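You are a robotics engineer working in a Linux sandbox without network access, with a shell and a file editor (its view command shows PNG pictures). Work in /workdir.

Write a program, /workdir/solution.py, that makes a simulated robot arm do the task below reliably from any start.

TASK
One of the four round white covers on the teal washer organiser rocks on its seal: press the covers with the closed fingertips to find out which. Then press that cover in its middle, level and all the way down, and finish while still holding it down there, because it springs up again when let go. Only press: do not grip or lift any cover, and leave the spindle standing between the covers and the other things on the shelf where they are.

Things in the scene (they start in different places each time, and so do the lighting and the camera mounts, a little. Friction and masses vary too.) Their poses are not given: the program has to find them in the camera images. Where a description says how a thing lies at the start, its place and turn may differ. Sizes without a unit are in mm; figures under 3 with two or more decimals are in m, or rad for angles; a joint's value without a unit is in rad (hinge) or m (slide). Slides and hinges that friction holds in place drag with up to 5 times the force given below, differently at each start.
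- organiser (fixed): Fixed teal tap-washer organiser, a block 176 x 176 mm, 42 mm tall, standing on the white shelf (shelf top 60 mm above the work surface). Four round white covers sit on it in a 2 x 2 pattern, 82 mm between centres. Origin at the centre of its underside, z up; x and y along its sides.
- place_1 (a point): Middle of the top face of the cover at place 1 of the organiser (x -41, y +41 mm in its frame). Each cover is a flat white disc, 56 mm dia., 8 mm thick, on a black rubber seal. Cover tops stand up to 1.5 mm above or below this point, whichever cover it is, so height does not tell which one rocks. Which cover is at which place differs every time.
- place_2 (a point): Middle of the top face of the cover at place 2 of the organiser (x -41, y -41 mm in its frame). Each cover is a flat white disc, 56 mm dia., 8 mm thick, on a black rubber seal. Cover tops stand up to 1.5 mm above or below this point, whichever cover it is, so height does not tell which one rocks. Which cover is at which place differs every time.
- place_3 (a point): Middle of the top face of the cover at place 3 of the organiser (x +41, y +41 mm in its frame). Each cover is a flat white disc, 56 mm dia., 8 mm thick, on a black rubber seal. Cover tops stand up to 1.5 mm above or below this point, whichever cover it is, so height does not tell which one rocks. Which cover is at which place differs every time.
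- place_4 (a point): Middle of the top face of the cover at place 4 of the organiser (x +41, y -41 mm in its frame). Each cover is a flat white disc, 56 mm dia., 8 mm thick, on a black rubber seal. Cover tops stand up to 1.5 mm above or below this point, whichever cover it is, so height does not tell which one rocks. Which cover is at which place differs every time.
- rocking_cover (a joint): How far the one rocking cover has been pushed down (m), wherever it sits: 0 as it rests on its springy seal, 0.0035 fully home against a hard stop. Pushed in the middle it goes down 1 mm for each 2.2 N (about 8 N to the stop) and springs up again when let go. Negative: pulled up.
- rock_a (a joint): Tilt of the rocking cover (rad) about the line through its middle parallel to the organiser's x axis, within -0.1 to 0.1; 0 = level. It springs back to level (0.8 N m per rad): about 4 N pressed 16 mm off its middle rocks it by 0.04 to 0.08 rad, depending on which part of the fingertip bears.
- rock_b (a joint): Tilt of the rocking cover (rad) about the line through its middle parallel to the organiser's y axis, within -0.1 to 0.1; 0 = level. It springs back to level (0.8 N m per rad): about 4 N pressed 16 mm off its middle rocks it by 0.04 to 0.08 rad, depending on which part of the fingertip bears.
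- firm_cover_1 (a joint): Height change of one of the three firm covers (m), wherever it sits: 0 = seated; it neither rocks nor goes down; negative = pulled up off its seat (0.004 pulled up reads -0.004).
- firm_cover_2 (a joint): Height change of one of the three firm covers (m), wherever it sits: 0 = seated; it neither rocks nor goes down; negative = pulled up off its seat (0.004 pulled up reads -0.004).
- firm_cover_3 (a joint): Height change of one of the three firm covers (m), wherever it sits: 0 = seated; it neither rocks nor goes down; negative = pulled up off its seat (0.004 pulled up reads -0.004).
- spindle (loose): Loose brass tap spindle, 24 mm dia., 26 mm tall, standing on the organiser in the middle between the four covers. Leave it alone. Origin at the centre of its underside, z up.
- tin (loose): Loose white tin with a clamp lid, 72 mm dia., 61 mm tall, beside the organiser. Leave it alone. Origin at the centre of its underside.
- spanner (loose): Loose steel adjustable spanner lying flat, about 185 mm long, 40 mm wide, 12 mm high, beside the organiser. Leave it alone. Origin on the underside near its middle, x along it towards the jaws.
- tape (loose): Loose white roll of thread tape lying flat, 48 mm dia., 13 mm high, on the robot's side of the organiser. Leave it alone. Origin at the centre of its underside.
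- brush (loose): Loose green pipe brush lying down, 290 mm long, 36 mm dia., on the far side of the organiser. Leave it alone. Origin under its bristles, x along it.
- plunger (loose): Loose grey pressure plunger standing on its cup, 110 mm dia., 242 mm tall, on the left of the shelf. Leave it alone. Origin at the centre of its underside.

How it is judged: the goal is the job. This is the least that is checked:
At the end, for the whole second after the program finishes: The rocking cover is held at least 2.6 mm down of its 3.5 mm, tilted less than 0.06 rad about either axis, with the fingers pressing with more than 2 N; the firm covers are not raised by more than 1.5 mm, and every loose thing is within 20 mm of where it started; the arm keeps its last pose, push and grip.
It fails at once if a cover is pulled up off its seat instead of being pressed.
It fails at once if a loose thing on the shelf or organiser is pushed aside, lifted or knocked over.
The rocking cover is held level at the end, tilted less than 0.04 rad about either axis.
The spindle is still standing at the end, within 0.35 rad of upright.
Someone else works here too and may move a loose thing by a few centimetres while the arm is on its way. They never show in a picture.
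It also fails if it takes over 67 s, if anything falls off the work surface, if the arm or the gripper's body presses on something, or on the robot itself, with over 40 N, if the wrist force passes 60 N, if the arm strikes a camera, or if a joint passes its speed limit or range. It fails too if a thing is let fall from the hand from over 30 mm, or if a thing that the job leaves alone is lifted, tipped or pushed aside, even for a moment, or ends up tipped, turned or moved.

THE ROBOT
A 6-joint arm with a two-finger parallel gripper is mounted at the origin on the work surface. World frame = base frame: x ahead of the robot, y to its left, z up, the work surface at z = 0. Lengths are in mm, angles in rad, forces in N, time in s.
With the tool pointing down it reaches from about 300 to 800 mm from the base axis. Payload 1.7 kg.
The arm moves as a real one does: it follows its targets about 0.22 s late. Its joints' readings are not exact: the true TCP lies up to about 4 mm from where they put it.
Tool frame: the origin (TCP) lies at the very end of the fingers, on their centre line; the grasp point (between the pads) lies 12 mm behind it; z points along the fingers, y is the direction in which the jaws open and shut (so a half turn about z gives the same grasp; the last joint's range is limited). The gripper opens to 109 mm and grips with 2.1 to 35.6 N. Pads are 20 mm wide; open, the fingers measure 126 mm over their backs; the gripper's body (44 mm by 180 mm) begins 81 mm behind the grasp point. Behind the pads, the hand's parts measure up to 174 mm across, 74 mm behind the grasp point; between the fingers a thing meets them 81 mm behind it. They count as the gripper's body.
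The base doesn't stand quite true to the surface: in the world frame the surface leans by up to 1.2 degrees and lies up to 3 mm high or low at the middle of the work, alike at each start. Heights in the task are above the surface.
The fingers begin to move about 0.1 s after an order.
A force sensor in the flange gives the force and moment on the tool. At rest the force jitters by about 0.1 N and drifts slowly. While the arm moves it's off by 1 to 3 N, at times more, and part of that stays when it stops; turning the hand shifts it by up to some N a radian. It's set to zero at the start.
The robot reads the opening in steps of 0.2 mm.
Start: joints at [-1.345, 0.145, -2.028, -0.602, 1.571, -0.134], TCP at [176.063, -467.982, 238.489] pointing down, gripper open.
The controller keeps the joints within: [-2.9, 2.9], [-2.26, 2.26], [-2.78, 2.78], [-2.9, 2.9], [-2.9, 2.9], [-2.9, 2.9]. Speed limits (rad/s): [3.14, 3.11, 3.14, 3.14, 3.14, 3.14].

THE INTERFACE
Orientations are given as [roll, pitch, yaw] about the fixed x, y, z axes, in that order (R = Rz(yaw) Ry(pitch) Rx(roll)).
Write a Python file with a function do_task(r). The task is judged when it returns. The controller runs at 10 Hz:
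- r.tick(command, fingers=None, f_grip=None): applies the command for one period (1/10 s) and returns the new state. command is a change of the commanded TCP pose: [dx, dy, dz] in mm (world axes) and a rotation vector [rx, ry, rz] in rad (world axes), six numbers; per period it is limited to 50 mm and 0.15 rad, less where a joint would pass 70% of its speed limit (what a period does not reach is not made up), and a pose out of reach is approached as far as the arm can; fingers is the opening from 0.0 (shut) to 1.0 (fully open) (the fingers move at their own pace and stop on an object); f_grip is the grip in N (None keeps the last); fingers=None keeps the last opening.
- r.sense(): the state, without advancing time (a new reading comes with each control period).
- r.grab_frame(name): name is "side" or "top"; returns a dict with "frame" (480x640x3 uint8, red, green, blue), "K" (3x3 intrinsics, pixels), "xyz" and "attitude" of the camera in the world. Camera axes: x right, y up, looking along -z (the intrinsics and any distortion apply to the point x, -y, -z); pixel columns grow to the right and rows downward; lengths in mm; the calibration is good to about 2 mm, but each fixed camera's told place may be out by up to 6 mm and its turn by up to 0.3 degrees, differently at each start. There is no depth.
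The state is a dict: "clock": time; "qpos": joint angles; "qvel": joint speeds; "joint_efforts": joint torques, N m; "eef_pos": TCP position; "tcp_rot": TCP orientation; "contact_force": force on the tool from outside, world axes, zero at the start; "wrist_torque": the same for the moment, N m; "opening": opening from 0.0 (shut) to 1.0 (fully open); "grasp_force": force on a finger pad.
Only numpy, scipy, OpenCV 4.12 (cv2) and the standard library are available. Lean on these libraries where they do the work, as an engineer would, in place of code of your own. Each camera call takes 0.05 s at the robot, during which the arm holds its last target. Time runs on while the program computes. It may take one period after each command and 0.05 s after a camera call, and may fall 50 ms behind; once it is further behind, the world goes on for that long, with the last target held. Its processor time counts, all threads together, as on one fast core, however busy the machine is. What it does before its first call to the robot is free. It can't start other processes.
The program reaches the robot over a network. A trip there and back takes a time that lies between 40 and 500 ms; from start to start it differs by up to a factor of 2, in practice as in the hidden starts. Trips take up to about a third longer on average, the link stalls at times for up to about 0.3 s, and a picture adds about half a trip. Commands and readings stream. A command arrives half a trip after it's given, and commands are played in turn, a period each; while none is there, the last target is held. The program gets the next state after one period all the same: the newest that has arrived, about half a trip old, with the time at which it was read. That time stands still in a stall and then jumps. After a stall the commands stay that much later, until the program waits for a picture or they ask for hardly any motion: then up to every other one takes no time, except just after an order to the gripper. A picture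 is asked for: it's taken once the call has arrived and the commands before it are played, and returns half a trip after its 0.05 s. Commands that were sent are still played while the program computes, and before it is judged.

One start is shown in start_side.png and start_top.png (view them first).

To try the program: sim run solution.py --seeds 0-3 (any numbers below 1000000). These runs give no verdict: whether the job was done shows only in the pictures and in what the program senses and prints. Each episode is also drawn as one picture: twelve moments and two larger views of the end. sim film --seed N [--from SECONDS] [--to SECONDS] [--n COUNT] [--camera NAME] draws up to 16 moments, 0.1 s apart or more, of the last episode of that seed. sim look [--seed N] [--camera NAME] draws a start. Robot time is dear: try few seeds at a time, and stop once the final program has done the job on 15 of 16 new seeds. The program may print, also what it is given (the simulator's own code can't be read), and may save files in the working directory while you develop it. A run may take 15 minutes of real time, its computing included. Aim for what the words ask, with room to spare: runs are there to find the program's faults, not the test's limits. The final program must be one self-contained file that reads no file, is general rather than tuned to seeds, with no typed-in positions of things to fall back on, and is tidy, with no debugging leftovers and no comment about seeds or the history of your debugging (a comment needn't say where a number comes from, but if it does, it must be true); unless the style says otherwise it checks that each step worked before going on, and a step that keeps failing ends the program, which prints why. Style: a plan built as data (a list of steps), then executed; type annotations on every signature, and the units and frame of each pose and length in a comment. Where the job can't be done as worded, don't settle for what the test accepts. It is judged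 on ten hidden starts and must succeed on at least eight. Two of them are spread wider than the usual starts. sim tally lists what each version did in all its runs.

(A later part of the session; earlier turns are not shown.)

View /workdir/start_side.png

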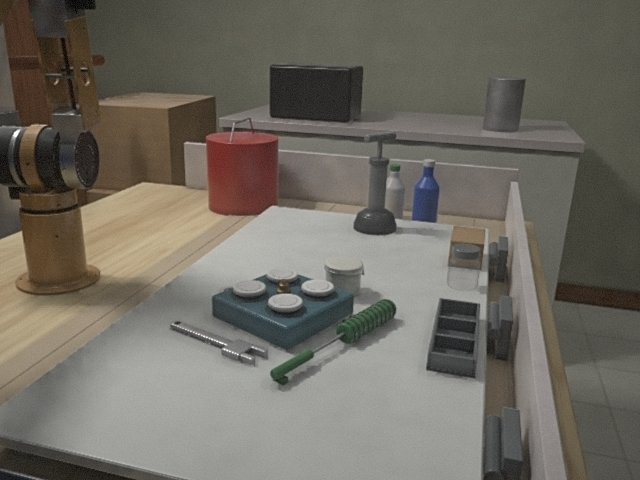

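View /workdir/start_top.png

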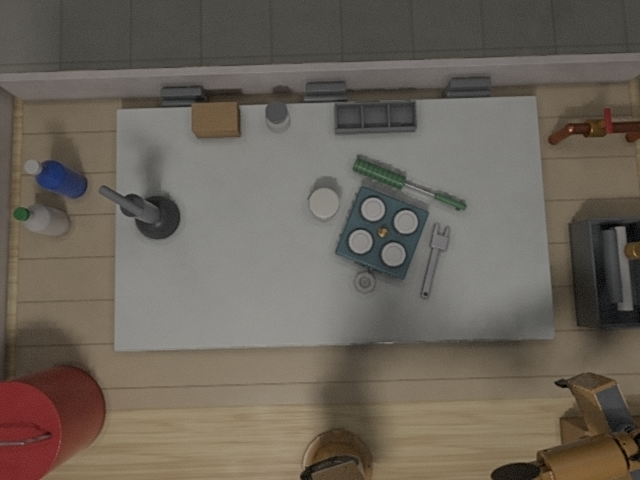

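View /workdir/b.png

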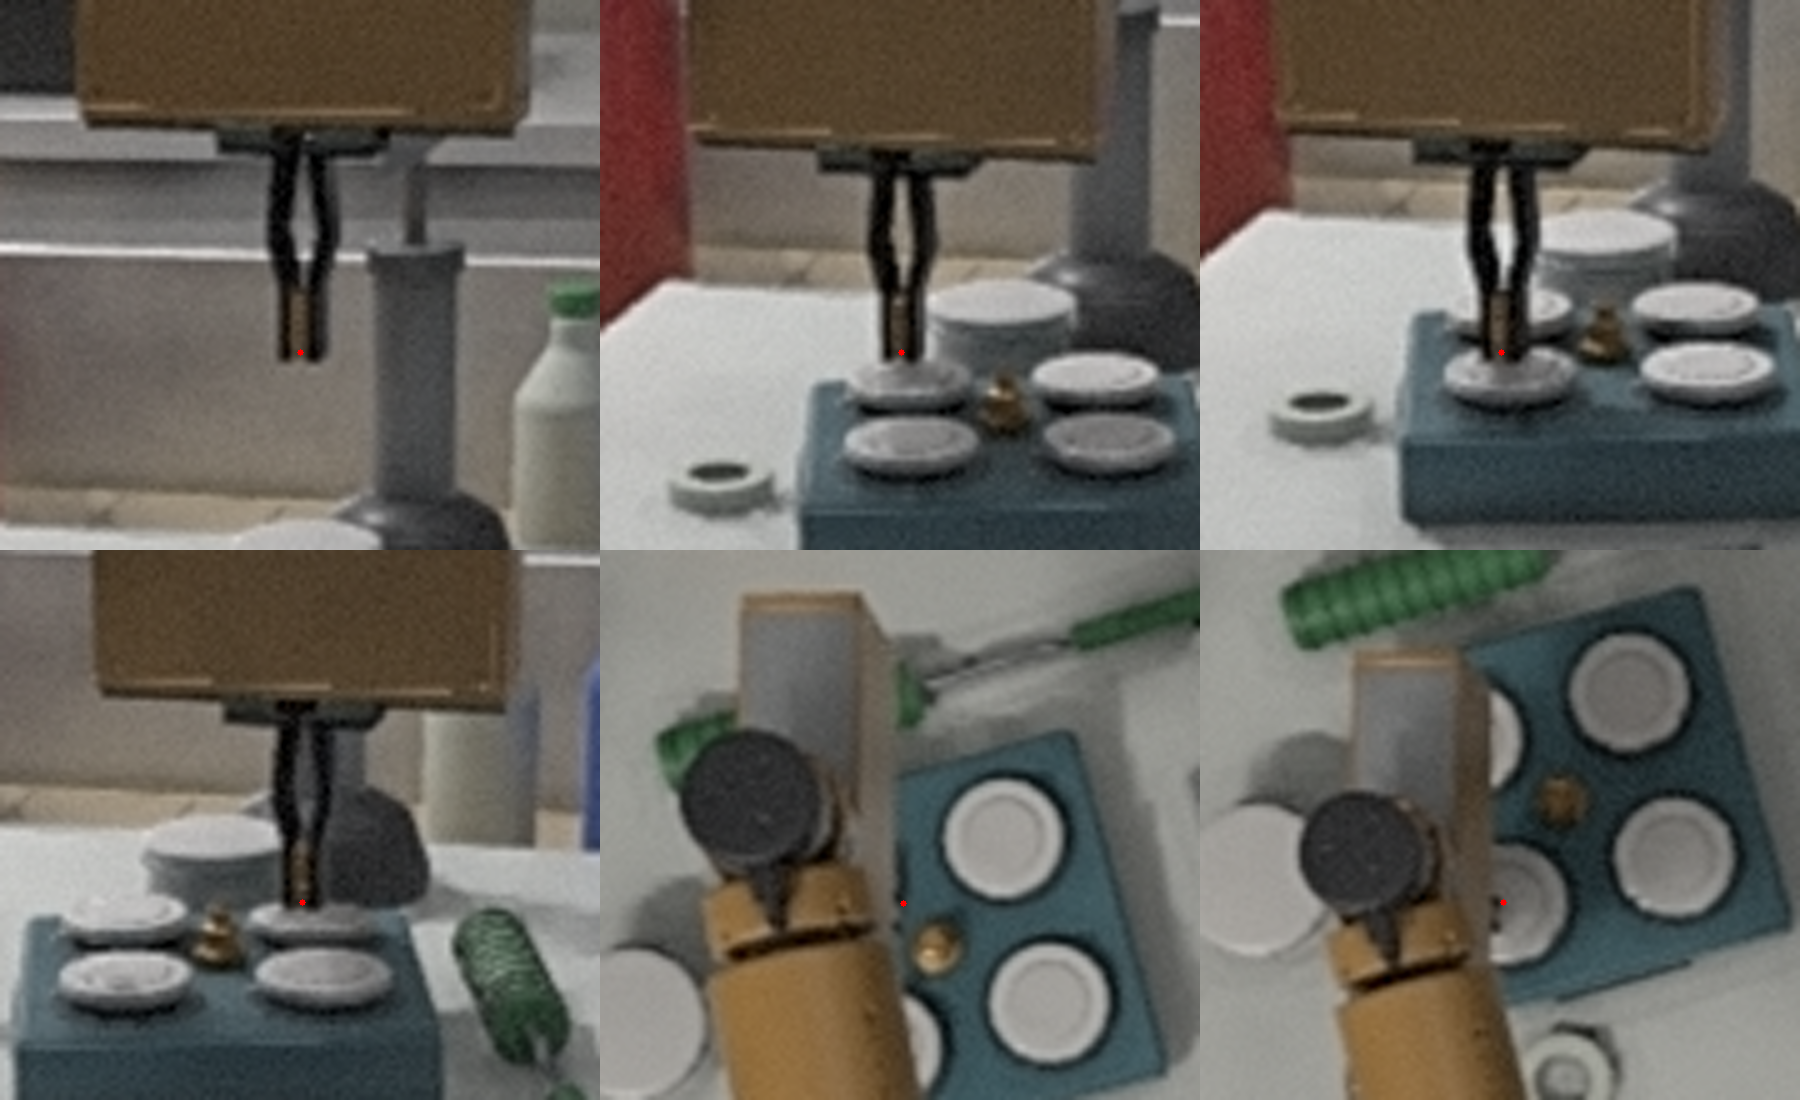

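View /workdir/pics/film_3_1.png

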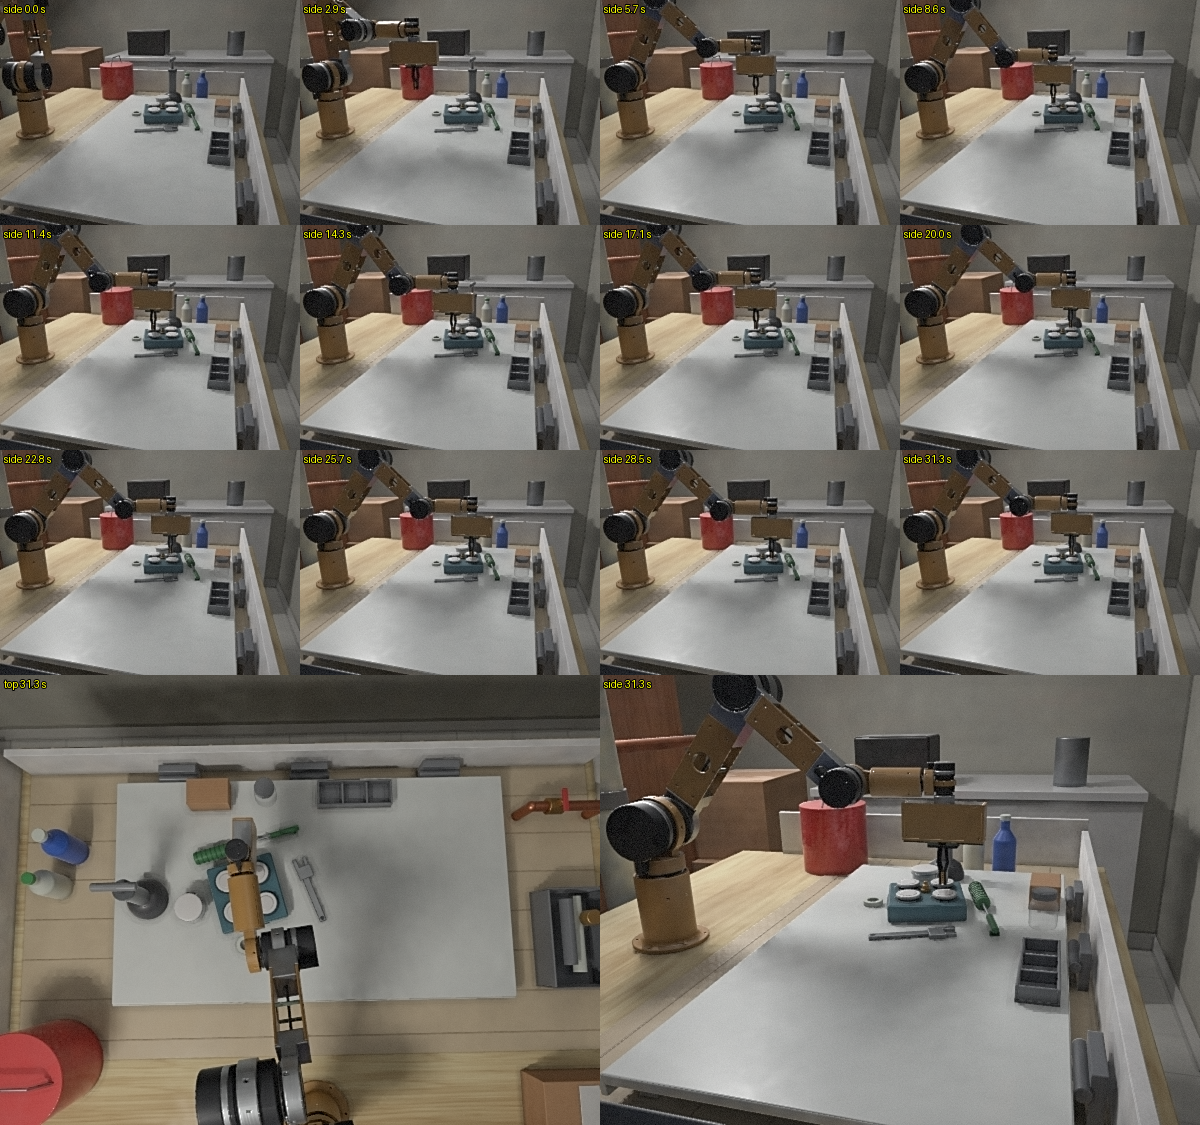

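```bash
cd /workdir; cat > core.py <<'E'
import itertools, numpy as np, cv2
from scipy import ndimage
from scipy.spatial.distance import pdist
from scipy.spatial.transform import Rotation as Rot
def find(shot,z=116.):
    K=np.array(shot['K']); R=Rot.from_euler('xyz',shot['attitude']).as_matrix()@np.diag([1,-1,-1.])
    o=np.array([250,-500,z]); H=K@R.T@np.column_stack([[1,0,0],[0,1,0],o-shot['xyz']])
    plan=cv2.warpPerspective(shot['frame'][...,0].astype(np.float32),H,(650,1000),flags=cv2.INTER_LINEAR|cv2.WARP_INVERSE_MAP,borderMode=cv2.BORDER_REPLICATE)
    rr=np.hypot(*np.mgrid[-37:38,-37:38]); T=cv2.GaussianBlur((rr<=28).astype(np.float32),(0,0),1.5)
    sc=cv2.matchTemplate(plan,T,cv2.TM_CCOEFF_NORMED)
    ys,xs=np.nonzero((sc==ndimage.maximum_filter(sc,31))&(sc>0.5)); k=np.argsort(-sc[ys,xs])[:10]
    P=np.column_stack([xs[k],ys[k]])+37+o[:2]; v=sc[ys,xs][k]
    want=82*np.sqrt([1,1,1,1,2,2])
    q=min(itertools.combinations(range(len(P)),4),key=lambda q:abs(np.sort(pdist(P[list(q)]))-want).max())
    Q=P[list(q)]; m=Q.mean(0); w=(Q-m)@[1,1j]; yaw=np.angle(-np.sum(w**4))/4
    return m,yaw,np.sort(pdist(Q))-want,v,q
E
python3 -c "
from core import *
import pickle,time
np.set_printoptions(precision=2,suppress=True,linewidth=200)
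f=pickle.load(open('data/g0.pkl','rb'))['top'][0]
print(find(f)); print(find(pickle.load(open('data/g1.pkl','rb'))['top'][0]))
for i in range(1,8):
  t=time.time();print(find(dict(f,frame=cv2.imread(f'pics/look_{i}.png')[...,::-1])) if i>1 else '',time.time()-t)
"
cat core.py > ex2.py; cat >> ex2.py <<'E'
import pickle,os
def do_task(r):
    log=[];pics={}
    s=r.sense(); cmd=np.array([176.063, -467.982, 238.489]); Rc=Rot.from_euler('xyz',s['tcp_rot'])
    pics['top0']=r.grab_frame('top'); m,yaw,*_=find(pics['top0']); print(m,yaw)
    A=Rot.from_euler('z',yaw).as_matrix()[:2,:2]
    C=[m+A@p for p in np.array([[-41,-41],[41,-41],[41,41],[-41,41]])]
    tag=['']
    def tick(d,w=(0,0,0)):
        nonlocal cmd,s
        cmd=cmd+d; s=r.tick(list(d)+list(w),fingers=0.0,f_grip=30); log.append((tag[0],cmd.copy(),s)); return s
    def move(p,R=None,v=30,nmin=3):
        nonlocal Rc
        d=np.array(p)-cmd; w=np.zeros(3) if R is None else (R*Rc.inv()).as_rotvec()
        n=int(np.ceil(max(np.linalg.norm(d)/v*1.5,np.linalg.norm(w)/0.1*1.5,nmin)))
        u=np.linspace(0,1,n+1); u=np.diff(u*u*(3-2*u))
        for k in u: tick(d*k,w*k)
        if R is not None: Rc=R
    def wait(n): return [tick(np.zeros(3)) for _ in range(n)]
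    def press(p,zh,name):
        tag[0]='m'+name
        move([cmd[0],cmd[1],zh],nmin=2); move([*p,zh],v=20); S=wait(5); f0=np.mean([s['contact_force'] for s in S[-2:]],0)
        tag[0]='d'+name; rad=p/np.linalg.norm(p); T=[]
        for i in range(70):
            f=s['contact_force']-f0; T.append([*s['eef_pos'],*f])
            if len(T)>4 and f[2]>8 and abs(T[-4][2]-T[-1][2])<0.06: break
            if f[2]>25: break
            tz=max(min(cmd[2],s['eef_pos'][2]-2.4),cmd[2]-0.8)
            tick(np.array([*(p-rad*0.1*max(f[2],0)),tz])-cmd)
        T=np.array(T); k=np.nonzero(T[:,5]<3)[0][-1]+1
        print(name,'t %.1f'%s['clock'],len(T),np.round(T[-1,:2]-p,2),np.round(T[-2:,2:].mean(0),2),'travel %.2f'%(T[k,2]-T[-1,2]))
        return T[-1,2],T[k,2]-T[-1,2]
    move([*m,170],Rot.from_euler('xyz',[np.pi,0,yaw-np.pi/2]))
    zh=132; firm=None; rock=None
    for i in range(4):
        z,tr=press(C[i],zh,f'c{i}'); zh=z+tr+6
        if tr>1: rock=i,z
        else: firm=i,z
        if rock and firm: break
    move([cmd[0],cmd[1],zh])
    for k,o in enumerate([(16,0),(-16,0),(0,16),(0,-16)]):
        press(C[firm[0]]+A@o,firm[1]+(6 if k==0 else 3),f'f{o}')
    for k,o in enumerate([(18,0),(-18,0),(0,18),(0,-18),(12,0),(-12,0),(0,12),(0,-12)]):
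        if s['clock']>61: break
        press(C[rock[0]]+A@o,rock[1]+(8 if k==0 else 6),f'r{o}')
    pickle.dump((log,pics,C),open('data/e%d.pkl'%len(os.listdir('data')),'wb'))
E
sim run ex2.py --seeds 0
```

```text
(array([577.25, 177.75]), np.float64(0.2523640529288299), array([-0.51, -0.26,  0.46,  0.71,  0.14,  0.14]), array([0.98, 0.98, 0.98, 0.98, 0.61, 0.59, 0.55, 0.53, 0.52, 0.51], dtype=float32), (0, 1, 2, 3))
(array([537.5 ,   6.75]), np.float64(-0.5331260070075117), array([-0.37, -0.01,  0.49,  0.49, -0.27,  0.7 ]), array([0.98, 0.98, 0.97, 0.96, 0.55, 0.54, 0.52, 0.51, 0.5 , 0.5 ], dtype=float32), (0, 1, 2, 3))
 1.430511474609375e-06
(array([ 604. , -145.5]), np.float64(0.012121954098314658), array([0.01, 0.01, 1.01, 1.01, 0.71, 0.73]), array([0.98, 0.98, 0.98, 0.98, 0.78, 0.75, 0.57, 0.54, 0.53, 0.53], dtype=float32), (0, 1, 2, 3)) 0.027591466903686523
(array([566.25,  62.5 ]), np.float64(-0.46225486221877055), array([-1.5 , -0.61, -0.61, -0.16, -1.17, -0.86]), array([0.98, 0.97, 0.97, 0.97, 0.66, 0.56, 0.55, 0.54, 0.53, 0.52], dtype=float32), (0, 1, 2, 3)) 0.025407791137695312
(array([541., 180.]), np.float64(0.036128850512775534), array([1.05, 1.05, 1.05, 1.05, 1.49, 1.49]), array([0.97, 0.97, 0.97, 0.97, 0.64, 0.58, 0.57, 0.55, 0.52, 0.51], dtype=float32), (0, 1, 2, 3)) 0.02574777603149414
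(array([514. , -53.5]), np.float64(-0.14620480416636886), array([-0.12, -0.12,  0.87,  0.87,  0.43,  0.64]), array([0.98, 0.98, 0.98, 0.97, 0.63, 0.56, 0.53, 0.51], dtype=float32), (0, 1, 2, 3)) 0.0239713191986084
(array([513.5 , 100.75]), np.float64(-0.5921761911033401), array([0.1 , 0.93, 0.93, 1.49, 1.12, 1.31]), array([0.98, 0.97, 0.96, 0.95, 0.63, 0.54, 0.53, 0.52, 0.51, 0.51], dtype=float32), (0, 1, 2, 3)) 0.0252377986907959
(array([514. , 127.5]), np.float64(0.27413915198487593), array([0.97, 0.97, 1.24, 1.24, 0.88, 2.24]), array([0.98, 0.98, 0.98, 0.98, 0.53, 0.53, 0.53, 0.52, 0.52, 0.52], dtype=float32), (0, 1, 2, 3)) 0.025446653366088867
seed 0: ran (58.12 s)
  peaks (forces smoothed over 0.04 s; joint_speed as a share of its limit): {'wrist_N': 29.58, 'joint_speed': 0.34}
  printed:
    [537.5    6.75] -0.5331260070075117
    c0 t 8.2 39 [ 0.1  -0.04] [116.85 -12.86   2.3   21.87] travel 0.23
    c1 t 12.7 31 [0.36 0.01] [113.    -7.34   4.6   16.28] travel 2.13
    f(16, 0) t 16.3 23 [ 0.2  -0.06] [116.71 -12.49   1.13  19.77] travel 0.17
    f(-16, 0) t 18.9 17 [0.18 0.1 ] [116.86 -10.56   0.16  18.65] travel 0.18
    f(0, 16) t 21.2 14 [ 1.14 -0.14] [116.93 -12.92   1.52  17.18] travel 0.19
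    f(0, -16) t 23.9 18 [ 0.17 -0.02] [116.64 -12.84   1.    20.75] travel 0.15
    r(18, 0) t 29.6 43 [ 1.02 -0.23] [111.71   4.05  -0.54   9.84] travel 3.18
    r(-18, 0) t 33.4 29 [0.21 0.23] [111.57  -6.79   3.54  16.7 ] travel 3.08
    r(0, 18) t 37.3 30 [0.95 0.03] [111.46   1.88   2.46  11.79] travel 3.40
    r(0, -18) t 40.9 26 [ 0.27 -0.33] [112.34  -8.11   1.46  14.58] travel 2.53
    r(12, 0) t 44.8 31 [ 1.13 -0.25] [112.58   0.4    0.26   9.7 ] travel 2.66
    r(-12, 0) t 48.6 29 [0.27 0.15] [112.44  -7.19   2.87  15.41] travel 2.71
    r(0, 12) t 53.0 35 [1.02 0.04] [112.06   3.12   2.31  10.94] travel 3.50
    r(0, -12) t 56.6 27 [ 0.37 -0.06] [112.96  -7.68   1.11  15.81] travel 2.38
seed 0 drawn, picture: /workdir/pics/film_4_0.png
1 run
```

```bash
cd /workdir; cat > an2.py <<'E'
import pickle,sys,numpy as np
np.set_printoptions(precision=2,suppress=True,linewidth=200)
log,pics,C=pickle.load(open(sys.argv[1],'rb'))
for t,c,s in log:
    if t[1:] in sys.argv[2:]: print(t,'%.2f'%s['clock'],c,s['eef_pos'],s['contact_force'],(s['wrist_torque']*1000).round())
E
python3 an2.py data/e3.pkl c0 c1 'r(18, 0)' 'r(-18, 0)'
```

```text
mc0 3.35 [537.5    6.75 151.  ] [529.52  -2.34 173.84] [ 3.33 -3.8   0.19] [ -94. -112.   -6.]
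mc0 3.44 [537.5    6.75 132.  ] [533.25   2.24 172.6 ] [ 3.17 -2.85  0.16] [ -85. -100.   -1.]
mc0 3.53 [531.66   5.24 132.  ] [534.79   4.84 168.28] [ 3.33 -2.09 -1.19] [-76. -69.   7.]
mc0 3.64 [517.74   1.66 132.  ] [539.16   5.7  158.23] [ 3.8  -2.91 -0.33] [ -89. -163.   13.]
mc0 3.73 [501.12  -2.63 132.  ] [537.52   6.07 144.42] [ 4.37 -2.36 -1.09] [ -72. -148.   16.]
mc0 3.84 [487.19  -6.22 132.  ] [531.36   6.55 135.29] [ 4.14 -2.66  0.51] [ -70. -145.    8.]
mc0 3.94 [481.35  -7.72 132.  ] [520.55   4.78 130.6 ] [ 4.04 -2.22 -1.53] [ -69. -147.   12.]
mc0 4.04 [481.35  -7.72 132.  ] [507.21   1.31 129.57] [ 4.08 -2.64 -0.16] [ -82. -134.   13.]
mc0 4.13 [481.35  -7.72 132.  ] [496.07  -1.77 130.02] [ 4.3  -4.33 -0.3 ] [-101. -130.   18.]
mc0 4.24 [481.35  -7.72 132.  ] [487.56  -4.22 130.6 ] [ 4.2  -3.51  0.34] [-109. -125.   14.]
mc0 4.34 [481.35  -7.72 132.  ] [484.12  -5.77 131.13] [ 3.28 -2.86 -1.32] [ -83. -110.   11.]
mc0 4.45 [481.35  -7.72 132.  ] [482.57  -6.71 131.36] [ 4.32 -2.57 -0.95] [ -91. -134.    7.]
dc0 4.54 [481.33  -7.72 131.2 ] [481.98  -7.14 131.5 ] [ 4.16 -2.7  -0.02] [ -87. -154.   16.]
dc0 4.64 [481.24  -7.72 130.4 ] [481.66  -7.39 131.65] [ 4.07 -2.99 -0.21] [ -98. -125.   -5.]
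dc0 4.74 [481.26  -7.72 129.6 ] [481.56  -7.55 131.73] [ 3.79 -2.7  -0.26] [ -87. -125.    7.]
dc0 4.85 [481.26  -7.72 129.33] [481.6   -7.65 131.86] [ 4.02 -3.07 -0.56] [ -84. -127.   10.]
dc0 4.93 [481.29  -7.72 129.33] [481.76  -7.73 132.07] [ 4.11 -2.16 -0.71] [ -75. -132.   23.]
dc0 5.04 [481.31  -7.72 129.33] [481.97  -7.85 132.27] [ 3.6  -3.04 -0.48] [ -79. -129.    6.]
dc0 5.15 [481.29  -7.72 129.33] [481.78  -7.81 131.3 ] [ 3.04 -3.04 -0.55] [-105. -114.   13.]
dc0 5.25 [481.29  -7.72 128.9 ] [481.52  -7.81 130.31] [ 3.46 -3.74 -0.02] [-101. -122.   13.]
dc0 5.34 [481.24  -7.72 128.1 ] [481.42  -7.78 129.84] [ 3.88 -2.74 -0.23] [ -78. -129.    4.]
dc0 5.44 [481.26  -7.72 127.44] [481.39  -7.78 129.56] [ 3.59 -2.89  0.23] [-104. -140.   11.]
dc0 5.54 [481.22  -7.72 127.16] [481.38  -7.78 129.14] [ 4.12 -3.21 -0.46] [ -92. -131.    7.]
dc0 5.64 [481.29  -7.72 126.74] [481.32  -7.78 128.46] [ 3.65 -2.71 -0.33] [ -97. -119.   -1.]
dc0 5.74 [481.27  -7.72 126.06] [481.22  -7.75 127.74] [ 4.52 -3.06  0.24] [-110. -139.   20.]
dc0 5.83 [481.21  -7.72 125.34] [481.21  -7.74 127.31] [ 4.01 -2.53 -0.39] [ -80. -141.   12.]
dc0 5.94 [481.28  -7.72 124.91] [481.28  -7.76 126.89] [ 4.31 -2.98 -0.4 ] [-100. -135.   -0.]
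dc0 6.05 [481.28  -7.72 124.49] [481.29  -7.76 126.27] [ 3.79 -2.67  0.01] [ -75. -135.   10.]
dc0 6.14 [481.24  -7.72 123.87] [481.22  -7.73 125.64] [ 3.99 -2.44 -0.3 ] [ -83. -138.   11.]
dc0 6.24 [481.27  -7.72 123.24] [481.23  -7.75 125.1 ] [ 3.95 -2.49 -0.61] [ -89. -133.   14.]
dc0 6.35 [481.3   -7.72 122.7 ] [481.28  -7.77 124.62] [ 4.32 -2.33  0.09] [ -77. -147.   15.]
dc0 6.45 [481.23  -7.72 122.22] [481.28  -7.75 124.08] [ 4.02 -2.5   0.07] [ -84. -146.   15.]
dc0 6.54 [481.23  -7.72 121.68] [481.27  -7.76 123.51] [ 3.83 -2.77  0.21] [ -94. -139.    9.]
dc0 6.64 [481.22  -7.72 121.11] [481.25  -7.76 122.93] [ 3.9  -2.68  0.41] [ -87. -137.    8.]
dc0 6.73 [481.2   -7.72 120.53] [481.23  -7.75 122.45] [ 4.13 -2.46  0.18] [ -77. -138.   14.]
dc0 6.84 [481.22  -7.72 120.05] [481.24  -7.76 121.91] [ 3.39 -2.29 -0.38] [ -78. -119.   13.]
dc0 6.94 [481.28  -7.72 119.51] [481.22  -7.75 121.35] [ 3.52 -2.25  0.2 ] [ -85. -130.   17.]
dc0 7.05 [481.22  -7.72 118.95] [481.2   -7.74 120.73] [ 3.51 -2.97  0.06] [ -86. -104.    2.]
dc0 7.15 [481.23  -7.72 118.33] [481.21  -7.75 120.21] [ 3.28 -2.49  0.27] [ -78. -122.   -2.]
dc0 7.24 [481.21  -7.72 117.81] [481.24  -7.74 119.73] [ 4.31 -2.1  -0.32] [ -64. -139.   14.]
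dc0 7.35 [481.27  -7.72 117.33] [481.23  -7.76 119.12] [ 4.23 -2.63  0.17] [ -95. -135.    2.]
dc0 7.45 [481.22  -7.72 116.72] [481.22  -7.75 118.53] [ 4.37 -3.34 -0.27] [-109. -149.    5.]
dc0 7.54 [481.27  -7.72 116.13] [481.22  -7.75 118.04] [ 4.66 -2.07  0.02] [ -91. -155.   17.]
dc0 7.64 [481.24  -7.72 115.64] [481.23  -7.75 117.51] [ 4.72 -2.31 -0.15] [ -73. -155.   21.]
dc0 7.74 [481.25  -7.72 115.11] [481.34  -7.77 117.11] [ 0.77 -1.58  4.87] [ 76. 588.  37.]
dc0 7.84 [480.75  -7.71 114.71] [481.42  -7.76 116.98] [-5.12 -0.87 12.76] [ 279. 1816.   40.]
dc0 7.93 [479.96  -7.7  114.58] [481.5   -7.77 116.9 ] [-9.28 -0.02 18.06] [ 427. 2699.   30.]
dc0 8.04 [479.43  -7.69 114.5 ] [481.55  -7.77 116.83] [-13.37   0.53  23.46] [ 531. 3443.   11.]
dc0 8.13 [478.89  -7.68 114.43] [481.51  -7.78 116.83] [-11.29   0.01  22.44] [ 484. 3086.   18.]
dc0 8.24 [479.    -7.68 114.43] [481.45  -7.76 116.88] [-6.83 -0.85 19.02] [ 322. 2070.   23.]
mc1 8.34 [479.    -7.68 118.77] [481.38  -7.76 116.91] [-2.31 -1.59 15.41] [ 180. 1109.   15.]
mc1 8.44 [479.    -7.68 123.11] [481.33  -7.77 116.94] [ 0.5  -1.42 12.52] [205. 492.  16.]
mc1 8.53 [483.04 -10.   123.11] [481.33  -7.77 116.93] [ 0.82 -0.89 12.96] [293. 527.  15.]
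mc1 8.64 [493.46 -15.95 123.11] [480.26  -7.77 117.11] [ 5.23 -3.33  1.92] [ -96. -437.    6.]
mc1 8.74 [507.72 -24.1  123.11] [477.77  -7.78 117.45] [ 3.88 -2.56 -0.52] [ -70. -107.   21.]
mc1 8.84 [523.25 -32.98 123.11] [481.81  -9.89 120.35] [ 2.91 -2.23 -0.86] [-67. -96.  15.]
mc1 8.94 [537.5  -41.13 123.11] [492.1  -14.82 124.75] [ 1.94 -3.07 -0.11] [-78. -63.  -4.]
mc1 9.03 [547.93 -47.09 123.11] [503.17 -20.99 125.6 ] [ 3.57 -3.48  1.02] [ -99. -104.    2.]
mc1 9.14 [551.97 -49.4  123.11] [517.72 -29.42 125.23] [ 4.26 -2.5   0.1 ] [ -80. -126.    8.]
mc1 9.23 [551.97 -49.4  123.11] [529.97 -36.54 125.03] [ 3.4  -2.5  -0.88] [ -92. -130.    8.]
mc1 9.35 [551.97 -49.4  123.11] [542.22 -43.79 124.76] [ 4.91 -2.85 -0.93] [ -95. -175.    9.]
mc1 9.44 [551.97 -49.4  123.11] [547.6  -47.03 124.37] [ 3.04 -2.36  0.41] [ -84. -116.    4.]
mc1 9.54 [551.97 -49.4  123.11] [550.05 -48.39 123.88] [ 3.84 -3.   -0.78] [-111. -125.    5.]
mc1 9.64 [551.97 -49.4  123.11] [551.1  -48.84 123.72] [ 3.72 -3.4  -0.09] [ -95. -113.    8.]
dc1 9.74 [551.94 -49.39 122.31] [551.6  -49.02 123.63] [ 2.95 -3.25 -0.17] [-115. -119.    5.]
dc1 9.84 [551.95 -49.4  121.51] [551.83 -49.13 123.5 ] [ 3.62 -3.5   0.31] [-109. -130.   10.]
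dc1 9.94 [551.9  -49.39 121.1 ] [551.85 -49.2  123.14] [ 3.61 -3.24  0.33] [-107. -124.   -4.]
dc1 10.05 [551.9  -49.39 120.74] [551.59 -49.21 122.23] [ 3.05 -2.55 -0.12] [ -90. -113.    2.]
dc1 10.15 [551.94 -49.39 119.94] [551.33 -49.15 121.26] [ 4.34 -2.16  0.25] [ -84. -158.   13.]
dc1 10.24 [551.91 -49.39 119.14] [551.14 -49.14 120.54] [ 3.95 -2.76  0.27] [-101. -133.    4.]
dc1 10.35 [551.9  -49.39 118.34] [551.63 -49.24 120.45] [ 3.72 -3.36  0.1 ] [ -96. -134.   -5.]
dc1 10.45 [551.92 -49.39 118.05] [552.23 -49.4  120.33] [ 3.65 -2.22 -0.3 ] [ -72. -125.   14.]
dc1 10.54 [551.96 -49.4  117.93] [552.67 -49.48 120.02] [ 3.68 -2.5  -0.  ] [ -78. -108.    6.]
dc1 10.64 [551.93 -49.39 117.62] [553.01 -49.57 119.6 ] [ 3.74 -3.17  0.04] [ -99. -130.    6.]
dc1 10.75 [551.93 -49.39 117.2 ] [553.05 -49.65 119.17] [ 3.32 -2.69  0.38] [-101. -128.    2.]
dc1 10.84 [551.89 -49.39 116.77] [552.56 -49.53 118.51] [ 3.76 -2.6   0.53] [ -78. -132.    7.]
dc1 10.94 [551.88 -49.39 116.11] [552.29 -49.49 118.02] [ 3.78 -2.65 -0.04] [ -88. -123.   12.]
dc1 11.05 [551.93 -49.39 115.62] [552.14 -49.44 117.5 ] [ 4.1  -2.63 -0.17] [ -91. -143.   10.]
dc1 11.14 [551.95 -49.4  115.1 ] [552.05 -49.44 117.04] [ 3.13 -3.09  0.16] [ -82. -130.    8.]
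dc1 11.24 [551.91 -49.39 114.64] [552.09 -49.41 116.56] [ 3.25 -2.38  0.08] [ 34. -72.  -5.]
dc1 11.34 [551.92 -49.39 114.16] [552.11 -49.39 116.07] [ 2.36 -1.46  1.04] [151.  41.  -2.]
dc1 11.44 [551.83 -49.38 113.67] [552.13 -49.37 115.61] [ 2.15 -1.59  2.13] [192. 130.   5.]
dc1 11.55 [551.72 -49.37 113.21] [552.15 -49.39 115.14] [ 2.1  -0.65  3.59] [255. 235.  -2.]
dc1 11.65 [551.57 -49.36 112.74] [552.14 -49.39 114.69] [ 1.55 -0.56  5.  ] [294. 305.   1.]
dc1 11.75 [551.43 -49.35 112.29] [552.16 -49.39 114.29] [ 1.84 -1.18  5.62] [306. 329.   1.]
dc1 11.83 [551.37 -49.34 111.89] [552.16 -49.37 113.99] [ 1.61 -0.64  5.84] [340. 378.   2.]
dc1 11.94 [551.35 -49.34 111.59] [552.18 -49.36 113.67] [ 2.01 -0.09  6.7 ] [366. 389.   8.]
dc1 12.05 [551.26 -49.33 111.27] [552.19 -49.35 113.37] [ 1.25 -0.51  6.98] [372. 439.   3.]
dc1 12.14 [551.23 -49.33 110.97] [552.22 -49.35 113.15] [ 0.23 -0.05  9.29] [455. 733.   1.]
dc1 12.25 [551.   -49.31 110.75] [552.29 -49.37 113.09] [-1.74  0.81 11.98] [ 569. 1137.   -9.]
dc1 12.34 [550.74 -49.29 110.69] [552.34 -49.39 113.05] [-3.35  1.17 13.95] [ 649. 1436.  -10.]
dc1 12.44 [550.54 -49.27 110.65] [552.37 -49.39 113.  ] [-4.77  1.94 15.75] [ 713. 1642.  -14.]
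dc1 12.54 [550.36 -49.25 110.6 ] [552.36 -49.38 112.99] [-4.13  1.4  15.91] [ 688. 1580.  -16.]
dc1 12.65 [550.34 -49.25 110.59] [552.33 -49.39 113.01] [-2.98  1.4  15.79] [ 662. 1381.  -12.]
dc1 12.73 [550.34 -49.25 113.32] [552.3  -49.36 113.01] [-2.72  1.29 15.35] [ 617. 1232.   -1.]
dc1 12.85 [550.34 -49.25 118.4 ] [552.27 -49.37 113.  ] [-1.65  1.12 15.34] [ 591. 1079.   -2.]
dc1 12.93 [550.34 -49.25 121.14] [552.28 -49.37 113.02] [-1.64  1.28 15.3 ] [ 589. 1058.   -1.]
mr(18, 0) 24.04 [470.8  -21.39 117.6 ] [473.33 -21.53 116.69] [-1.04 -2.29 12.73] [ 73. 853.  27.]
mr(18, 0) 24.06 [470.8  -21.39 121.01] [473.31 -21.53 116.69] [-0.36 -2.51 12.05] [ 53. 725.  15.]
mr(18, 0) 24.06 [474.95 -22.99 121.01] [473.31 -21.53 116.69] [-0.36 -2.51 12.05] [ 53. 725.  15.]
mr(18, 0) 24.34 [485.9  -27.2  121.01] [473.25 -21.54 116.78] [ 4.41 -2.26  5.83] [ 203. -153.   11.]
mr(18, 0) 24.45 [501.39 -33.15 121.01] [472.64 -21.52 116.8 ] [ 7.64 -3.55  3.7 ] [-104. -937.  -24.]
mr(18, 0) 24.54 [519.14 -39.97 121.01] [470.78 -21.35 116.87] [ 5.11 -2.37  1.28] [ -94. -385.   10.]
mr(18, 0) 24.64 [536.89 -46.79 121.01] [469.83 -21.43 117.18] [ 2.9  -2.14 -0.13] [-74. -69.  19.]
mr(18, 0) 24.74 [552.37 -52.74 121.01] [476.58 -23.7  120.77] [ 2.01 -3.03 -0.54] [-62. -79.   4.]
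mr(18, 0) 24.84 [563.32 -56.95 121.01] [488.31 -27.88 123.22] [ 4.19 -2.62 -0.25] [ -88. -108.   16.]
mr(18, 0) 24.94 [567.47 -58.55 121.01] [502.14 -33.21 123.09] [ 3.38 -2.22 -0.65] [-87. -99.  13.]
mr(18, 0) 25.04 [567.47 -58.55 121.01] [518.22 -39.39 122.88] [ 3.09 -3.14 -0.94] [ -88. -102.    3.]
mr(18, 0) 25.13 [567.47 -58.55 121.01] [533.16 -45.19 122.76] [ 3.71 -2.84 -0.5 ] [ -82. -122.   -8.]
mr(18, 0) 25.24 [567.47 -58.55 121.01] [548.62 -51.22 122.56] [ 4.4  -4.41  0.48] [-120. -137.   14.]
mr(18, 0) 25.35 [567.47 -58.55 121.01] [559.12 -55.4  122.28] [ 3.2  -2.81 -0.45] [ -91. -152.    7.]
mr(18, 0) 25.44 [567.47 -58.55 121.01] [563.64 -57.15 121.97] [ 3.6  -2.31 -0.51] [ -78. -138.    9.]
dr(18, 0) 25.54 [567.47 -58.55 120.21] [565.74 -57.87 121.75] [ 3.1  -2.75  0.27] [ -87. -104.   11.]
dr(18, 0) 25.64 [567.4  -58.54 119.41] [566.68 -58.12 121.61] [ 3.37 -2.43 -0.08] [ -92. -113.    9.]
dr(18, 0) 25.74 [567.44 -58.54 119.21] [567.1  -58.27 121.23] [ 3.66 -2.36  0.74] [ -97. -117.    9.]
dr(18, 0) 25.84 [567.35 -58.53 118.83] [566.93 -58.24 120.16] [ 3.31 -2.64  0.27] [ -92. -117.   10.]
dr(18, 0) 25.94 [567.4  -58.54 118.03] [566.67 -58.21 119.14] [ 3.99 -3.03  0.23] [-105. -134.   10.]
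dr(18, 0) 26.05 [567.4  -58.54 117.23] [566.48 -58.24 118.42] [ 3.83 -2.67  1.09] [-101. -147.   10.]
dr(18, 0) 26.14 [567.32 -58.53 116.43] [566.36 -58.28 117.82] [ 4.02 -3.19 -0.28] [-111. -132.   16.]
dr(18, 0) 26.25 [567.45 -58.54 115.63] [567.13 -58.45 117.73] [ 3.66 -2.99  0.02] [-107. -112.   -2.]
dr(18, 0) 26.34 [567.42 -58.54 115.33] [567.59 -58.55 117.42] [ 3.42 -3.19 -0.61] [ -94. -118.    4.]
dr(18, 0) 26.44 [567.47 -58.55 115.02] [568.   -58.64 116.98] [ 3.16 -3.27  0.22] [-103.  -88.    8.]
dr(18, 0) 26.53 [567.4  -58.54 114.58] [568.23 -58.7  116.57] [ 2.85 -2.85  0.59] [-61.  -3.  -1.]
dr(18, 0) 26.64 [567.37 -58.53 114.17] [568.45 -58.75 116.28] [ 2.46 -3.14  0.41] [-64.  63.   0.]
dr(18, 0) 26.74 [567.39 -58.54 113.88] [568.66 -58.79 116.11] [ 2.2  -2.98  0.8 ] [-60. 115.   4.]
dr(18, 0) 26.84 [567.35 -58.53 113.71] [568.59 -58.78 115.72] [ 3.67 -3.55  1.9 ] [-111. -186.    5.]
dr(18, 0) 26.92 [567.24 -58.52 113.32] [568.57 -58.77 115.49] [ 4.57 -3.55  1.95] [-133. -340.   -9.]
dr(18, 0) 26.92 [567.23 -58.52 113.09] [568.57 -58.77 115.49] [ 4.57 -3.55  1.95] [-133. -340.   -9.]
dr(18, 0) 27.14 [567.23 -58.52 113.09] [568.48 -58.76 114.89] [ 7.5  -3.49  2.78] [-141. -849.   -3.]
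dr(18, 0) 27.24 [567.15 -58.51 112.49] [568.42 -58.75 114.65] [ 8.69 -2.87  3.7 ] [ -184. -1062.     1.]
dr(18, 0) 27.34 [567.06 -58.5  112.25] [568.23 -58.72 114.37] [ 9.04 -3.34  3.83] [ -214. -1074.     1.]
dr(18, 0) 27.44 [567.05 -58.5  111.97] [568.25 -58.73 114.19] [ 9.31 -3.43  4.53] [ -244. -1180.     2.]
dr(18, 0) 27.54 [566.98 -58.49 111.79] [568.23 -58.73 113.87] [ 9.49 -3.45  5.04] [ -240. -1162.     4.]
dr(18, 0) 27.64 [566.93 -58.49 111.47] [568.28 -58.75 113.67] [ 8.84 -3.32  5.08] [ -222. -1137.     0.]
dr(18, 0) 27.73 [566.92 -58.49 111.27] [568.29 -58.73 113.48] [ 8.87 -3.36  5.39] [ -245. -1144.     3.]
dr(18, 0) 27.84 [566.89 -58.49 111.08] [568.3  -58.73 113.31] [ 8.53 -3.47  5.7 ] [ -244. -1112.    -4.]
dr(18, 0) 27.94 [566.86 -58.48 110.91] [568.32 -58.76 113.11] [ 8.38 -3.68  6.03] [ -238. -1090.     4.]
dr(18, 0) 28.04 [566.83 -58.48 110.71] [568.34 -58.75 112.96] [ 8.4  -3.55  6.67] [ -245. -1078.    -3.]
dr(18, 0) 28.14 [566.76 -58.47 110.56] [568.35 -58.76 112.8 ] [ 8.36 -3.15  6.48] [ -214. -1063.     0.]
dr(18, 0) 28.24 [566.78 -58.47 110.4 ] [568.35 -58.75 112.66] [ 8.15 -3.52  6.57] [ -229. -1054.    15.]
dr(18, 0) 28.34 [566.77 -58.47 110.26] [568.36 -58.76 112.53] [ 8.38 -3.25  7.21] [ -236. -1064.    -6.]
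dr(18, 0) 28.42 [566.71 -58.47 110.13] [568.38 -58.77 112.48] [ 8.16 -3.19  7.48] [ -239. -1052.    -6.]
dr(18, 0) 28.42 [566.68 -58.46 110.08] [568.38 -58.77 112.48] [ 8.16 -3.19  7.48] [ -239. -1052.    -6.]
dr(18, 0) 28.42 [566.68 -58.46 110.08] [568.38 -58.77 112.48] [ 8.16 -3.19  7.48] [ -239. -1052.    -6.]
dr(18, 0) 28.74 [566.68 -58.46 110.08] [568.41 -58.74 112.13] [ 8.7  -3.33  7.53] [ -229. -1062.     3.]
dr(18, 0) 28.83 [566.68 -58.46 109.73] [568.41 -58.76 112.1 ] [ 8.99 -2.96  7.38] [ -221. -1045.    14.]
dr(18, 0) 28.94 [566.69 -58.46 109.7 ] [568.4  -58.75 112.06] [ 8.99 -3.11  7.89] [ -238. -1042.     5.]
dr(18, 0) 29.04 [566.64 -58.46 109.66] [568.41 -58.77 111.97] [ 8.66 -3.16  7.64] [ -220. -1023.    12.]
dr(18, 0) 29.15 [566.67 -58.46 109.57] [568.43 -58.77 111.83] [ 8.67 -3.67  8.  ] [-233. -997.   -2.]
dr(18, 0) 29.23 [566.63 -58.46 109.43] [568.45 -58.78 111.78] [ 8.33 -3.35  8.29] [-221. -966.    5.]
dr(18, 0) 29.34 [566.6  -58.46 109.38] [568.47 -58.78 111.77] [ 8.06 -3.23  8.9 ] [-225. -897.    4.]
dr(18, 0) 29.44 [566.54 -58.45 109.37] [568.48 -58.77 111.74] [ 7.54 -3.26  8.87] [-192. -815.    7.]
dr(18, 0) 29.53 [566.54 -58.45 109.34] [568.49 -58.79 111.71] [ 7.25 -3.07  9.31] [-176. -776.   13.]
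dr(18, 0) 29.64 [566.5  -58.45 109.31] [568.49 -58.77 111.71] [ 7.65 -3.13  9.4 ] [-193. -780.   11.]
mr(-18, 0) 29.74 [566.5  -58.45 114.16] [568.48 -58.78 111.7 ] [ 7.83 -3.01  9.61] [-186. -788.   13.]
mr(-18, 0) 29.85 [566.5  -58.45 119.01] [568.5  -58.77 111.72] [ 7.87 -2.9   9.47] [-179. -798.    8.]
mr(-18, 0) 29.94 [558.71 -53.73 119.01] [568.47 -58.77 111.76] [ 7.85 -3.15  7.85] [-190. -832.    6.]
mr(-18, 0) 30.04 [544.26 -44.97 119.01] [567.86 -58.64 113.46] [10.9  -4.92  4.8 ] [ -354. -1476.     0.]
mr(-18, 0) 30.14 [536.47 -40.25 119.01] [564.27 -57.91 115.3 ] [ 8.43 -3.54  4.31] [-225. -872.    8.]
mr(-18, 0) 30.15 [536.47 -40.25 119.01] [563.6  -57.78 115.27] [ 7.71 -3.94  3.39] [-246. -852.    8.]
mr(-18, 0) 30.34 [536.47 -40.25 119.01] [544.54 -48.64 115.49] [ 6.76 -3.91  1.83] [-375. -629.   19.]
mr(-18, 0) 30.44 [536.47 -40.25 119.01] [538.66 -44.46 116.04] [ 5.49 -4.22  1.22] [-268. -345.   15.]
mr(-18, 0) 30.54 [536.47 -40.25 119.01] [536.45 -42.2  116.61] [ 4.27 -3.59  0.53] [-181. -197.    9.]
mr(-18, 0) 30.63 [536.47 -40.25 119.01] [535.89 -41.22 117.03] [ 3.87 -3.39 -0.23] [-120. -159.    2.]
dr(-18, 0) 30.74 [536.47 -40.25 118.21] [535.85 -40.72 117.56] [ 3.46 -2.32  0.12] [ -88. -131.   16.]
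dr(-18, 0) 30.84 [536.47 -40.25 117.41] [536.05 -40.57 118.11] [ 4.36 -2.77  0.36] [ -93. -154.   18.]
dr(-18, 0) 30.94 [536.45 -40.25 116.61] [536.27 -40.4  118.43] [ 3.38 -3.52  0.41] [-119. -127.   -2.]
dr(-18, 0) 31.03 [536.45 -40.25 116.03] [536.47 -40.38 118.64] [ 3.74 -3.58 -0.2 ] [-115. -130.    7.]
dr(-18, 0) 31.14 [536.47 -40.25 116.03] [536.77 -40.39 118.94] [ 4.11 -3.02  0.23] [-109. -150.    5.]
dr(-18, 0) 31.23 [536.46 -40.25 116.03] [537.05 -40.4  119.24] [ 4.57 -2.73 -0.63] [ -94. -131.   16.]
dr(-18, 0) 31.33 [536.47 -40.25 116.03] [537.12 -40.41 118.78] [ 4.3  -3.04  0.14] [-117. -142.    6.]
dr(-18, 0) 31.44 [536.47 -40.25 116.03] [536.77 -40.31 117.45] [ 4.09 -2.98  0.03] [ -97. -147.    2.]
dr(-18, 0) 31.53 [536.47 -40.25 115.23] [536.67 -40.28 116.8 ] [ 4.05 -2.56  0.58] [ -60. -162.    7.]
dr(-18, 0) 31.64 [536.43 -40.25 114.43] [536.65 -40.25 116.51] [ 3.61 -2.67  0.9 ] [ -36. -176.    8.]
dr(-18, 0) 31.74 [536.4  -40.24 114.11] [536.69 -40.25 116.3 ] [ 3.3  -2.21  1.55] [ 18. -70.   4.]
dr(-18, 0) 31.82 [536.33 -40.24 113.9 ] [536.74 -40.24 115.94] [ 2.84 -1.94  2.56] [ 84. 107.   5.]
dr(-18, 0) 31.82 [536.23 -40.23 113.54] [536.74 -40.24 115.94] [ 2.84 -1.94  2.56] [ 84. 107.   5.]
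dr(-18, 0) 32.05 [536.23 -40.23 113.54] [536.65 -40.18 114.64] [ 2.73 -1.18  4.16] [209. 105.  20.]
dr(-18, 0) 32.14 [536.07 -40.22 112.74] [536.64 -40.18 114.43] [ 2.81 -1.28  4.62] [222. 101.  17.]
dr(-18, 0) 32.24 [536.03 -40.22 112.03] [536.63 -40.18 114.22] [ 2.75 -0.92  4.57] [239.  92.  17.]
dr(-18, 0) 32.34 [536.03 -40.22 111.82] [536.57 -40.16 113.82] [ 2.79 -0.71  5.32] [272.  62.  18.]
dr(-18, 0) 32.44 [535.96 -40.21 111.42] [536.57 -40.14 113.27] [ 2.58 -0.32  5.98] [343. 108.  11.]
dr(-18, 0) 32.54 [535.89 -40.21 110.87] [536.57 -40.14 112.82] [ 1.94 -0.25  6.75] [387. 202.  11.]
dr(-18, 0) 32.65 [535.81 -40.2  110.42] [536.56 -40.13 112.47] [ 1.8  -0.93  7.64] [401. 262.  18.]
dr(-18, 0) 32.74 [535.72 -40.19 110.07] [536.56 -40.11 112.15] [1.49 0.52 8.34] [459. 321.  21.]
dr(-18, 0) 32.85 [535.65 -40.19 109.75] [536.62 -40.07 111.86] [-1.67 -0.32 11.22] [404. 725.  -4.]
dr(-18, 0) 32.94 [535.37 -40.17 109.46] [536.68 -40.03 111.73] [-3.24 -0.26 13.34] [ 338. 1048.  -19.]
dr(-18, 0) 33.04 [535.16 -40.15 109.33] [536.72 -40.04 111.64] [-4.2   0.11 15.32] [ 414. 1310.  -28.]
dr(-18, 0) 33.13 [534.96 -40.14 109.24] [536.75 -40.02 111.58] [-4.45  0.61 16.46] [ 427. 1408.  -15.]
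dr(-18, 0) 33.24 [534.84 -40.13 109.18] [536.73 -40.03 111.54] [-4.    0.38 16.97] [ 422. 1350.  -25.]
dr(-18, 0) 33.35 [534.79 -40.12 109.14] [536.72 -40.03 111.58] [-2.99  0.18 16.79] [ 398. 1191.  -14.]
dr(-18, 0) 33.43 [534.81 -40.12 109.14] [536.69 -40.02 111.56] [-2.45 -0.07 16.92] [ 359. 1084.   -7.]
```

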